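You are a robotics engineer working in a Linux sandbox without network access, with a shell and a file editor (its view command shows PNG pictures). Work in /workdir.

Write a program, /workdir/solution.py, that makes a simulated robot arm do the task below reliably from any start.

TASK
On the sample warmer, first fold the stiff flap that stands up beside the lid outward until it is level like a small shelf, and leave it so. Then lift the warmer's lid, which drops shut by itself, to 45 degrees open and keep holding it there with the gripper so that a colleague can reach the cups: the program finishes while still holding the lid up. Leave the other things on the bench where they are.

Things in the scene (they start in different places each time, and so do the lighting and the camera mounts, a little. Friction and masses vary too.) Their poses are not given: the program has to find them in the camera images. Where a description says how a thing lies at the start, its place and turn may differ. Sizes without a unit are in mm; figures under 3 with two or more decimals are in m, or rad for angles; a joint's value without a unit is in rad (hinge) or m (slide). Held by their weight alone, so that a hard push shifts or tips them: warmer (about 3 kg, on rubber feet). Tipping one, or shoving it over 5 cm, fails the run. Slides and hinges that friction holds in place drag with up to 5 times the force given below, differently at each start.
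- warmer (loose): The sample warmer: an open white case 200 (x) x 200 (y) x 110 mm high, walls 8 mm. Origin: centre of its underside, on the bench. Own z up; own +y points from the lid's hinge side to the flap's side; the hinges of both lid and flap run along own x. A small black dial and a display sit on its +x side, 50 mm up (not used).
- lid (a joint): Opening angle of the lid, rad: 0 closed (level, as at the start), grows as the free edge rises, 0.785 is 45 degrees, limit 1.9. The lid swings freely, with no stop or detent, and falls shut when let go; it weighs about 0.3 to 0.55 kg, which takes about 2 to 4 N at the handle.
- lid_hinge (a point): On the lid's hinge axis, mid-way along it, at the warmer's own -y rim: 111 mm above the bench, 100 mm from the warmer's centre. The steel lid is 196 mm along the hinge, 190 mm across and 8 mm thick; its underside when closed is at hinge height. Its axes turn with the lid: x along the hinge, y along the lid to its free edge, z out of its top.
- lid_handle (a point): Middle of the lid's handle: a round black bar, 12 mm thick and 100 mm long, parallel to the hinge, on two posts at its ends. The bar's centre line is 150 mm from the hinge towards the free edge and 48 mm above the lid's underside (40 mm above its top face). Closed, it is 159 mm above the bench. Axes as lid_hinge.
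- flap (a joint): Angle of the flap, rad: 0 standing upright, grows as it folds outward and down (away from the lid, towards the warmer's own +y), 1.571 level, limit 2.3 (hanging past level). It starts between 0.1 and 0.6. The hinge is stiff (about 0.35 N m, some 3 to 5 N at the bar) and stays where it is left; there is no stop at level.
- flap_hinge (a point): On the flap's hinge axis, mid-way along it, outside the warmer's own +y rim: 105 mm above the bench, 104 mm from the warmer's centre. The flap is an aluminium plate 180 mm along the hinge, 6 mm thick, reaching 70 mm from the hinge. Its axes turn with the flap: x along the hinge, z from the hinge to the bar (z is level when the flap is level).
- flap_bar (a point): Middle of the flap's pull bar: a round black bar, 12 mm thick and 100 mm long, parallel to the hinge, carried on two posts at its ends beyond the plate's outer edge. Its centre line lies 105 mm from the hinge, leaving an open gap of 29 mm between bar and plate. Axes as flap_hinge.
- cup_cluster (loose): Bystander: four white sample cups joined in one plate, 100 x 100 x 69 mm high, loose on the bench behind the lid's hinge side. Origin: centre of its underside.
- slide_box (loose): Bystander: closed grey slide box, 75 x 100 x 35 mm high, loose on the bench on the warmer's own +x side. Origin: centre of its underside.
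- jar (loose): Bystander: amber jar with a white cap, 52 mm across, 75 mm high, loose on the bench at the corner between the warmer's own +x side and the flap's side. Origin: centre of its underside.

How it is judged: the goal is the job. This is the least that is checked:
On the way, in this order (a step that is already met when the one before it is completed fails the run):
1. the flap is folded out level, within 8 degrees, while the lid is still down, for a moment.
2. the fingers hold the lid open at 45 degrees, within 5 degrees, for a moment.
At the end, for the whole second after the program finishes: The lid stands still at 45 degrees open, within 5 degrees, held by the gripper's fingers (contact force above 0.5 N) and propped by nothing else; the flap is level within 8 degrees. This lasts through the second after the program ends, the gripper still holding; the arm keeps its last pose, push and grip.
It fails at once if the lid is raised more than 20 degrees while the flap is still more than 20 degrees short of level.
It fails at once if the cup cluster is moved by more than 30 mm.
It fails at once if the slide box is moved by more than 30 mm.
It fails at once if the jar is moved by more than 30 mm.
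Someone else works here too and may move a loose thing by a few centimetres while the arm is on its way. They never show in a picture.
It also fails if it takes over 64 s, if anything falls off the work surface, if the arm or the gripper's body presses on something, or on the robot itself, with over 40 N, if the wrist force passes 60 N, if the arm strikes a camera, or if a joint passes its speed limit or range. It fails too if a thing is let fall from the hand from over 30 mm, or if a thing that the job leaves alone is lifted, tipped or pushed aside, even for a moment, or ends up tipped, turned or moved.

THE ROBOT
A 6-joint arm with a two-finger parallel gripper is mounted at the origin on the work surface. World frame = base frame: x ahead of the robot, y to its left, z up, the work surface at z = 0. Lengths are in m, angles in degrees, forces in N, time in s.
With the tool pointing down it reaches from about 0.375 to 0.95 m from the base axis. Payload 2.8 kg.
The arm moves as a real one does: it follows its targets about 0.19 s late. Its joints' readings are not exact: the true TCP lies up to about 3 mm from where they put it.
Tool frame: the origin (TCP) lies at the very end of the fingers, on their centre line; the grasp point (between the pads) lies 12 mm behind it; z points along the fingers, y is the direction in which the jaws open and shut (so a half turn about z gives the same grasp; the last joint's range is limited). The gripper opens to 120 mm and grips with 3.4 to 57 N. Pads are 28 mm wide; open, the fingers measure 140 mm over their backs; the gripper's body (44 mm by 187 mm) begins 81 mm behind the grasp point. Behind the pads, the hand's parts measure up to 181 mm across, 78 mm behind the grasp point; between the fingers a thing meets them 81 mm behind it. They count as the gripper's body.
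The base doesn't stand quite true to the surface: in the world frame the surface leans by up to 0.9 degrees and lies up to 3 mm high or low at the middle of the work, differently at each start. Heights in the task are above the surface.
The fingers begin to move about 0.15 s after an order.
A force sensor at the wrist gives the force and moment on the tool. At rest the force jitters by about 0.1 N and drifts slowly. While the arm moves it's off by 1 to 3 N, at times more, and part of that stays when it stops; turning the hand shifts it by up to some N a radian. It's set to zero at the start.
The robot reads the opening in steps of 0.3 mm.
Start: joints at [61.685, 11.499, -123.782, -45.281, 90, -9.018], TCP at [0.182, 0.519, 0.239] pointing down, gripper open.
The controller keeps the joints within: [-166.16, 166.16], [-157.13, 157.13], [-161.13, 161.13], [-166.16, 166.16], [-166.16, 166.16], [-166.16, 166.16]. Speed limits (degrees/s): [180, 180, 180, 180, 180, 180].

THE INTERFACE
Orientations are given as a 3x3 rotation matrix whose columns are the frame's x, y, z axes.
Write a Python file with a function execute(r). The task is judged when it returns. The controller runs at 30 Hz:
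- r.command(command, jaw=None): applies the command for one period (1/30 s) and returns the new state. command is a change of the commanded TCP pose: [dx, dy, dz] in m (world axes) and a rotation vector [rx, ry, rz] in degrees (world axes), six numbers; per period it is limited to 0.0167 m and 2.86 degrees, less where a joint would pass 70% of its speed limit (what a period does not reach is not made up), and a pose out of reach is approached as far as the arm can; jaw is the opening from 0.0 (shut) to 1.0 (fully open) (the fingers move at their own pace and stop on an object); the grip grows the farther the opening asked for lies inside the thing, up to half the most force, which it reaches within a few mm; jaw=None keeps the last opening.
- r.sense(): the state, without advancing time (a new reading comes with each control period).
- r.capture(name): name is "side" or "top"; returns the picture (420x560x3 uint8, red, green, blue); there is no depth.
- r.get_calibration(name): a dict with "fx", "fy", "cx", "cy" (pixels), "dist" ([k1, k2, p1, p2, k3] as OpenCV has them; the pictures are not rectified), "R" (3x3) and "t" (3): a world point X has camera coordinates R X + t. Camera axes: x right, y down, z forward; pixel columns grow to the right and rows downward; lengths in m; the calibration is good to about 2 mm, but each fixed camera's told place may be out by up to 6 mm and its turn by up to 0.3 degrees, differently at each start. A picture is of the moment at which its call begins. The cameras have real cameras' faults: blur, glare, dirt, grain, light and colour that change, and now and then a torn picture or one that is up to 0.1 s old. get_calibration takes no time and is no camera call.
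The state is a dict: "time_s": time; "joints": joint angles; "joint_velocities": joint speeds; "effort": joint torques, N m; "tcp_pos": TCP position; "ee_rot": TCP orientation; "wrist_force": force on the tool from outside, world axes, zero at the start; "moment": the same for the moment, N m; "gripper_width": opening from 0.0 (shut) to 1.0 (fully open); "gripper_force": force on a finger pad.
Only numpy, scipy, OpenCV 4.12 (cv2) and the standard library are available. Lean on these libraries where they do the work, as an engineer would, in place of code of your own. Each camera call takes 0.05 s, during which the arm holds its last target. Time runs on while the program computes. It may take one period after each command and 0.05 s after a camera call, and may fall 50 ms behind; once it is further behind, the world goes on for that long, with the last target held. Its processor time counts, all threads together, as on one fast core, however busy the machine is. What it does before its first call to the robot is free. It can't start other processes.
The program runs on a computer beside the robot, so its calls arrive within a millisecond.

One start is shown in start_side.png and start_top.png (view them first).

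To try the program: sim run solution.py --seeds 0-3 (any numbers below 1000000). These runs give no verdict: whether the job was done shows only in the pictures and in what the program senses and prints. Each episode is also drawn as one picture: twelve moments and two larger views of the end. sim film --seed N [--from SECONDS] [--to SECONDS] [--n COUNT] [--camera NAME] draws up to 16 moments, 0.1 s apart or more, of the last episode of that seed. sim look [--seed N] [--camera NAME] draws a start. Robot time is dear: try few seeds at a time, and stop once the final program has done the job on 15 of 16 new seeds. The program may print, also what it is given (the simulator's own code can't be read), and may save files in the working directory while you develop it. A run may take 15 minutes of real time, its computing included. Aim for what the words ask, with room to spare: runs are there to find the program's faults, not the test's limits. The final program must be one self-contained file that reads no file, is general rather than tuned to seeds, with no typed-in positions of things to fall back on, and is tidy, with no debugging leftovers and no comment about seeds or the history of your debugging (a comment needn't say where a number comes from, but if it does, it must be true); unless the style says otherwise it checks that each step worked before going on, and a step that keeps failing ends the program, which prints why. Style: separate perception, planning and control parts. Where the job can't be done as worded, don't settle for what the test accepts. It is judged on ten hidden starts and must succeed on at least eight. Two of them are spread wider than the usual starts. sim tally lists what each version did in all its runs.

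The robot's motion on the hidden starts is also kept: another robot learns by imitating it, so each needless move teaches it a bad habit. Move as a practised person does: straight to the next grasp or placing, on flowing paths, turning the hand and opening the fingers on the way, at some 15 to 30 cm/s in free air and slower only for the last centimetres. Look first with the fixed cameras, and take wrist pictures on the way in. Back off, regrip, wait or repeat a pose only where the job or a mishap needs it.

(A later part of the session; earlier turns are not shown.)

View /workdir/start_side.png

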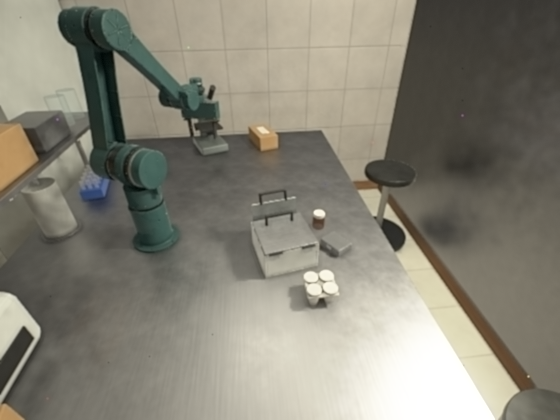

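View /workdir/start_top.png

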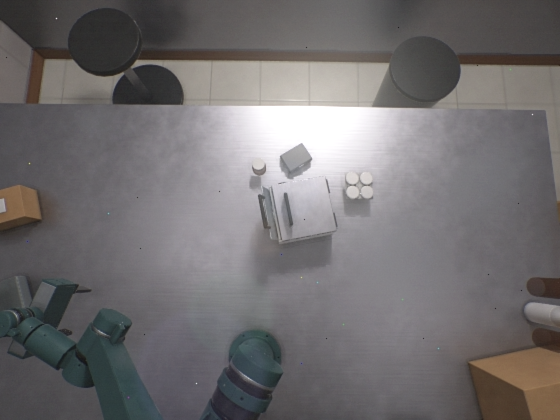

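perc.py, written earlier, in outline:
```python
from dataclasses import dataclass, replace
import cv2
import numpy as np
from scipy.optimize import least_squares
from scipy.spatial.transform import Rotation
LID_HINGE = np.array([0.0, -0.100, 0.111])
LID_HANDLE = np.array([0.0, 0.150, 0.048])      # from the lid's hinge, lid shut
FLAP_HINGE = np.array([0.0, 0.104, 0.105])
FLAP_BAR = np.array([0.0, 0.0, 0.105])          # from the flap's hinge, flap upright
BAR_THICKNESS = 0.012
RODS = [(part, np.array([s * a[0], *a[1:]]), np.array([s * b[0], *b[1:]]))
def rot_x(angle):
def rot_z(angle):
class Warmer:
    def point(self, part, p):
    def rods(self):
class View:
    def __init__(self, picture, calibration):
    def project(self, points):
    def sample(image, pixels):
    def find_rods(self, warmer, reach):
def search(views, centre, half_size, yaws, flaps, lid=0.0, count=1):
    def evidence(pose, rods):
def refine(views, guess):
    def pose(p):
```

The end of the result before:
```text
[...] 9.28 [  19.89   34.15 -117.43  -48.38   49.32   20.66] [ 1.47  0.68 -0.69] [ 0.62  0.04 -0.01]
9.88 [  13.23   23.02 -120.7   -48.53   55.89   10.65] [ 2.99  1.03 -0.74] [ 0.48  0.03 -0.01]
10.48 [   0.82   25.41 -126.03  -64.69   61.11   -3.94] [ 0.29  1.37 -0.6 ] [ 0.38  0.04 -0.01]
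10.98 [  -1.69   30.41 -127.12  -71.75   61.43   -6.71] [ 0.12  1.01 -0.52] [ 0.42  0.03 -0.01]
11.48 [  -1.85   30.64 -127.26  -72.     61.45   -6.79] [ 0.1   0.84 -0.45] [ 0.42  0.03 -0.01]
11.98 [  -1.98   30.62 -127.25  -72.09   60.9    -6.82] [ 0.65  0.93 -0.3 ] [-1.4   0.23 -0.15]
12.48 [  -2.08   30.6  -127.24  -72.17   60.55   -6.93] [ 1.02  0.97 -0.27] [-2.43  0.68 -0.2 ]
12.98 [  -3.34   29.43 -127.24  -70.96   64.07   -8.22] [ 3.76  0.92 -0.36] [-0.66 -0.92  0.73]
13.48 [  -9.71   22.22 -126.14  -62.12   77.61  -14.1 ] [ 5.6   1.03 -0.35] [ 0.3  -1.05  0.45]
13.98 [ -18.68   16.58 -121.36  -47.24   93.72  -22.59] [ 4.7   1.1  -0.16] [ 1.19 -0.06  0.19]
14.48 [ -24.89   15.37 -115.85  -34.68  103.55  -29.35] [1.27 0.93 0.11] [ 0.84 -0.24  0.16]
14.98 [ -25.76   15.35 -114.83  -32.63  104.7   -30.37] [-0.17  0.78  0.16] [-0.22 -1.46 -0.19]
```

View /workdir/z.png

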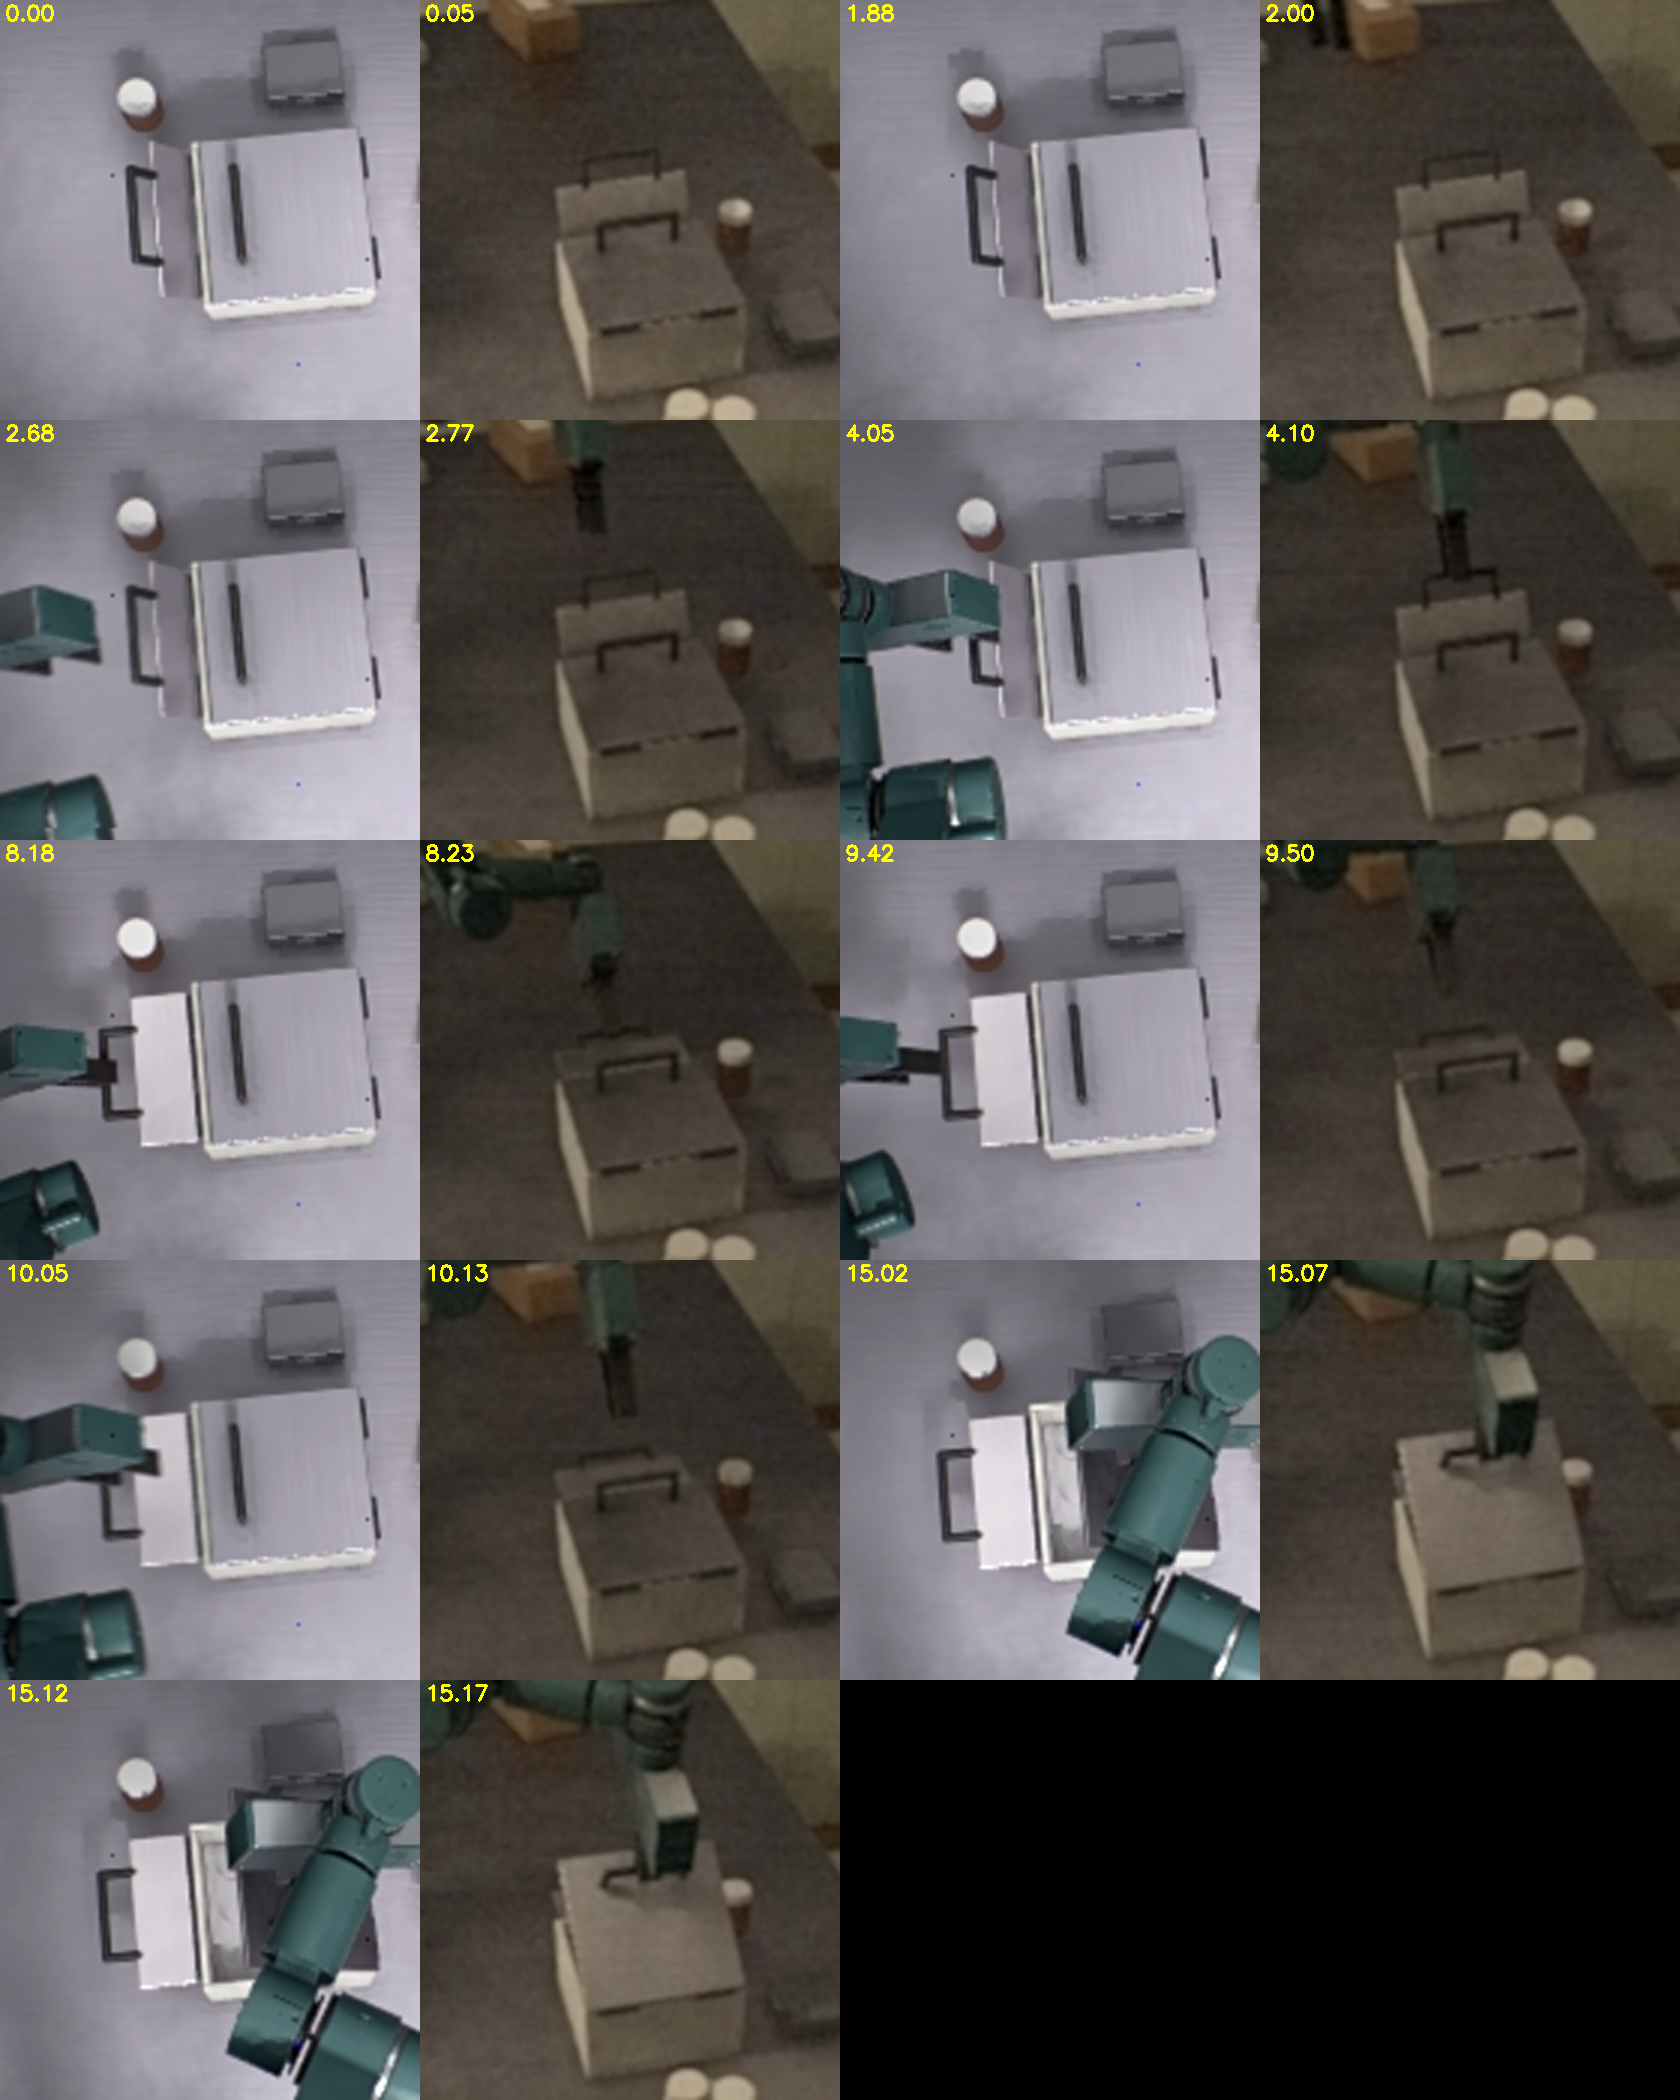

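```bash
cd /workdir; cat > kin.py <<'E'
import pickle
from perc import *
np.set_printoptions(precision=3,suppress=True,linewidth=200)
L=pickle.load(open('data/r_949199.pkl','rb'))
S=L['st'][::5]
def ry(a):return Rotation.from_rotvec([0,a,0]).as_matrix()
def fk(q,p):
    q=np.radians(q);h,a,b,c,d,e,f=p
    R1=rot_z(q[0]);sh=R1@[f,0,h];R2=R1@ry(q[1]);el=sh+R2@[0,0,a];R3=R2@ry(-q[2]);w=el+R3@[0,0,b];R4=R3@ry(q[3]);w5=w+R4@[0,d,c]
    R5=R4@rot_z(q[4]-np.pi/2);R6=R5@ry(np.pi/2)@rot_z(q[5]+np.pi)
    return w5+R5@[e,0,0],R6,el,w,w5
r=least_squares(lambda p:np.concatenate([fk(s['joints'],p)[0]-s['tcp_pos'] for s in S]),[.3,.5,.5,.2,0,.2,0]);P=r.x
print(P,abs(r.fun).max(),abs(fk(S[40]['joints'],P)[1]-S[40]['ee_rot']).max())
def ik(p,R,q):
    r=least_squares(lambda q:np.r_[fk(q,P)[0]-p,.2*Rotation.from_matrix(fk(q,P)[1]@R.T).as_rotvec()],q);return r.x,r.cost
for x,y,yaw in[(.45,-.26,13),(.42,-.25,40),(.42,-.1,45),(.42,.1,45),(.42,0,-45),(.42,-.25,-45),(.65,.1,-45)]:
  for part,pt,w,lean in[('flap',FLAP_BAR,dict(flap=1.57),.75),('flap',FLAP_BAR,dict(flap=1.57),.5),('flap',FLAP_BAR,dict(flap=1.57),.2),('lid',LID_HANDLE,dict(flap=0),.5),('lid',LID_HANDLE,dict(flap=0,lid=.785),-.28)]:
    W=Warmer(np.array([x,y,0]),np.radians(yaw),**w);R=rot_z(W.yaw)@rot_x(-lean)@np.diag([1.,-1,-1])
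    q,c=ik(W.point(part,pt)+R[:,2]*.015,R,[0,25,-125,-55,80,0.]);o=fk(q,P)
    print(x,y,yaw,part,lean,q.round(),'%.0e'%c,'J4 r %.3f z %.3f'%((rot_z(-np.radians(q[0]))@o[3])[0],o[3][2]),'in warmer',rot_z(-W.yaw)@(o[3]-W.origin))
E
python3 kin.py
```

```text
[0.33  0.419 0.369 0.2   0.086 0.24  0.   ] 1.3976930723913483e-10 3.3306690738754696e-16
0.45 -0.26 13 flap 0.75 [   1.   58. -152. -130.   48.  -16.] 2e-16 J4 r 0.174 z 0.232 in warmer [-0.21   0.319  0.232]
0.45 -0.26 13 flap 0.5 [  -6.   48. -154. -122.   63.  -21.] 2e-20 J4 r 0.175 z 0.268 in warmer [-0.214  0.298  0.268]
0.45 -0.26 13 flap 0.2 [ -15.   35. -154. -105.   80.  -28.] 2e-13 J4 r 0.184 z 0.307 in warmer [-0.216  0.269  0.307]
0.45 -0.26 13 lid 0.5 [ -26.   38. -146. -114.   68.  -43.] 8e-18 J4 r 0.230 z 0.292 in warmer [-0.201  0.21   0.292]
0.45 -0.26 13 lid -0.28 [ -45.   13. -115.  -24.   98.  -59.] 2e-17 J4 r 0.384 z 0.515 in warmer [-0.176  0.029  0.515]
0.42 -0.25 40 flap 0.75 [ -19.  115. -154. -217.   69.  -66.] 6e-17 J4 r 0.012 z 0.145 in warmer [-0.155  0.451  0.145]
0.42 -0.25 40 flap 0.5 [ -25.  113. -164. -214.   78.  -68.] 1e-13 J4 r 0.019 z 0.214 in warmer [-0.153  0.444  0.214]
0.42 -0.25 40 flap 0.2 [ -31.   91. -174. -185.   86.  -72.] 7e-14 J4 r 0.052 z 0.288 in warmer [-0.144  0.412  0.288]
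0.42 -0.25 40 lid 0.5 [ -37.   52. -156. -146.   84.  -78.] 6e-17 J4 r 0.156 z 0.263 in warmer [-0.125  0.31   0.263]
0.42 -0.25 40 lid -0.28 [ -42.   11. -116.  -21.   92.  -83.] 1e-16 J4 r 0.376 z 0.522 in warmer [-0.111  0.089  0.522]
0.42 -0.1 45 flap 0.75 [  21.  111. -162. -204.   51.  -31.] 2e-12 J4 r 0.022 z 0.200 in warmer [-0.206  0.359  0.2  ]
0.42 -0.1 45 flap 0.5 [  11.  114. -169. -210.   67.  -38.] 1e-18 J4 r 0.024 z 0.244 in warmer [-0.206  0.354  0.244]
0.42 -0.1 45 flap 0.2 [  -2.  145. -182. -245.   82.  -47.] 9e-16 J4 r 0.040 z 0.297 in warmer [-0.199  0.338  0.297]
0.42 -0.1 45 lid 0.5 [ -14.   58. -163. -156.   76.  -62.] 6e-20 J4 r 0.115 z 0.272 in warmer [-0.167  0.269  0.272]
0.42 -0.1 45 lid -0.28 [ -28.    3. -125.  -23.   95.  -74.] 1e-19 J4 r 0.310 z 0.520 in warmer [-0.138  0.07   0.52 ]
0.42 0.1 45 flap 0.75 [  53.   39. -153.  -96.   47.   10.] 4e-16 J4 r 0.184 z 0.294 in warmer [-0.185  0.251  0.294]
0.42 0.1 45 flap 0.5 [  46.   37. -156. -103.   61.    1.] 4e-20 J4 r 0.169 z 0.304 in warmer [-0.199  0.228  0.304]
0.42 0.1 45 flap 0.2 [  36.   33. -158. -103.   79.   -9.] 6e-21 J4 r 0.159 z 0.319 in warmer [-0.211  0.201  0.319]
0.42 0.1 45 lid 0.5 [  21.   34. -156. -113.   64.  -27.] 3e-22 J4 r 0.169 z 0.313 in warmer [-0.213  0.158  0.313]
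0.42 0.1 45 lid -0.28 [  -6.    0. -130.  -28.  100.  -52.] 3e-14 J4 r 0.282 z 0.511 in warmer [-0.19   0.007  0.511]
0.42 0 -45 flap 0.75 [ 14.  43. -89.  -3.  69.  66.] 7e-14 J4 r 0.562 z 0.394 in warmer [-0.007  0.184  0.394]
0.42 0 -45 flap 0.5 [  12.   37. -102.  -24.   75.   60.] 3e-18 J4 r 0.495 z 0.386 in warmer [-0.027  0.117  0.386]
0.42 0 -45 flap 0.2 [   9.   34. -115.  -50.   83.   54.] 3e-14 J4 r 0.422 z 0.358 in warmer [-0.047  0.044  0.358]
0.42 0 -45 lid 0.5 [   3.   18. -125.  -31.   71.   51.] 2e-20 J4 r 0.351 z 0.431 in warmer [-0.061 -0.037  0.431]
0.42 0 -45 lid -0.28 [ -24.   -9. -153.  -60.  105.   22.] 1e-17 J4 r 0.153 z 0.447 in warmer [-0.155 -0.242  0.447]
0.42 -0.25 -45 flap 0.75 [  -7.   39. -102.  -21.   58.   47.] 2e-17 J4 r 0.498 z 0.370 in warmer [-0.083  0.187  0.37 ]
0.42 -0.25 -45 flap 0.5 [ -10.   36. -111.  -39.   67.   39.] 3e-22 J4 r 0.448 z 0.362 in warmer [-0.107  0.137  0.362]
0.42 -0.25 -45 flap 0.2 [ -15.   34. -120.  -58.   80.   31.] 2e-14 J4 r 0.398 z 0.346 in warmer [-0.129  0.079  0.346]
0.42 -0.25 -45 lid 0.5 [ -24.   23. -127.  -49.   63.   24.] 1e-17 J4 r 0.346 z 0.396 in warmer [-0.151  0.006  0.396]
0.42 -0.25 -45 lid -0.28 [ -52.    3. -135.  -46.  106.   -7.] 2e-16 J4 r 0.267 z 0.474 in warmer [-0.209 -0.152  0.474]
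0.65 0.1 -45 flap 0.75 [16. 85. -0. 40. 71. 67.] 1e-04 J4 r 0.786 z 0.394 in warmer [-0.013  0.159  0.394]
0.65 0.1 -45 flap 0.5 [ 15.  69. -36.  11.  76.  63.] 1e-15 J4 r 0.748 z 0.388 in warmer [-0.016  0.117  0.388]
0.65 0.1 -45 flap 0.2 [ 13.  58. -62. -21.  84.  58.] 9e-15 J4 r 0.674 z 0.360 in warmer [-0.031  0.041  0.36 ]
0.65 0.1 -45 lid 0.5 [  9.  44. -78.  -8.  74.  58.] 1e-17 J4 r 0.603 z 0.438 in warmer [-0.037 -0.041  0.438]
0.65 0.1 -45 lid -0.28 [  -5.   22. -120.  -62.  102.   41.] 1e-16 J4 r 0.385 z 0.431 in warmer [-0.095 -0.283  0.431]
```

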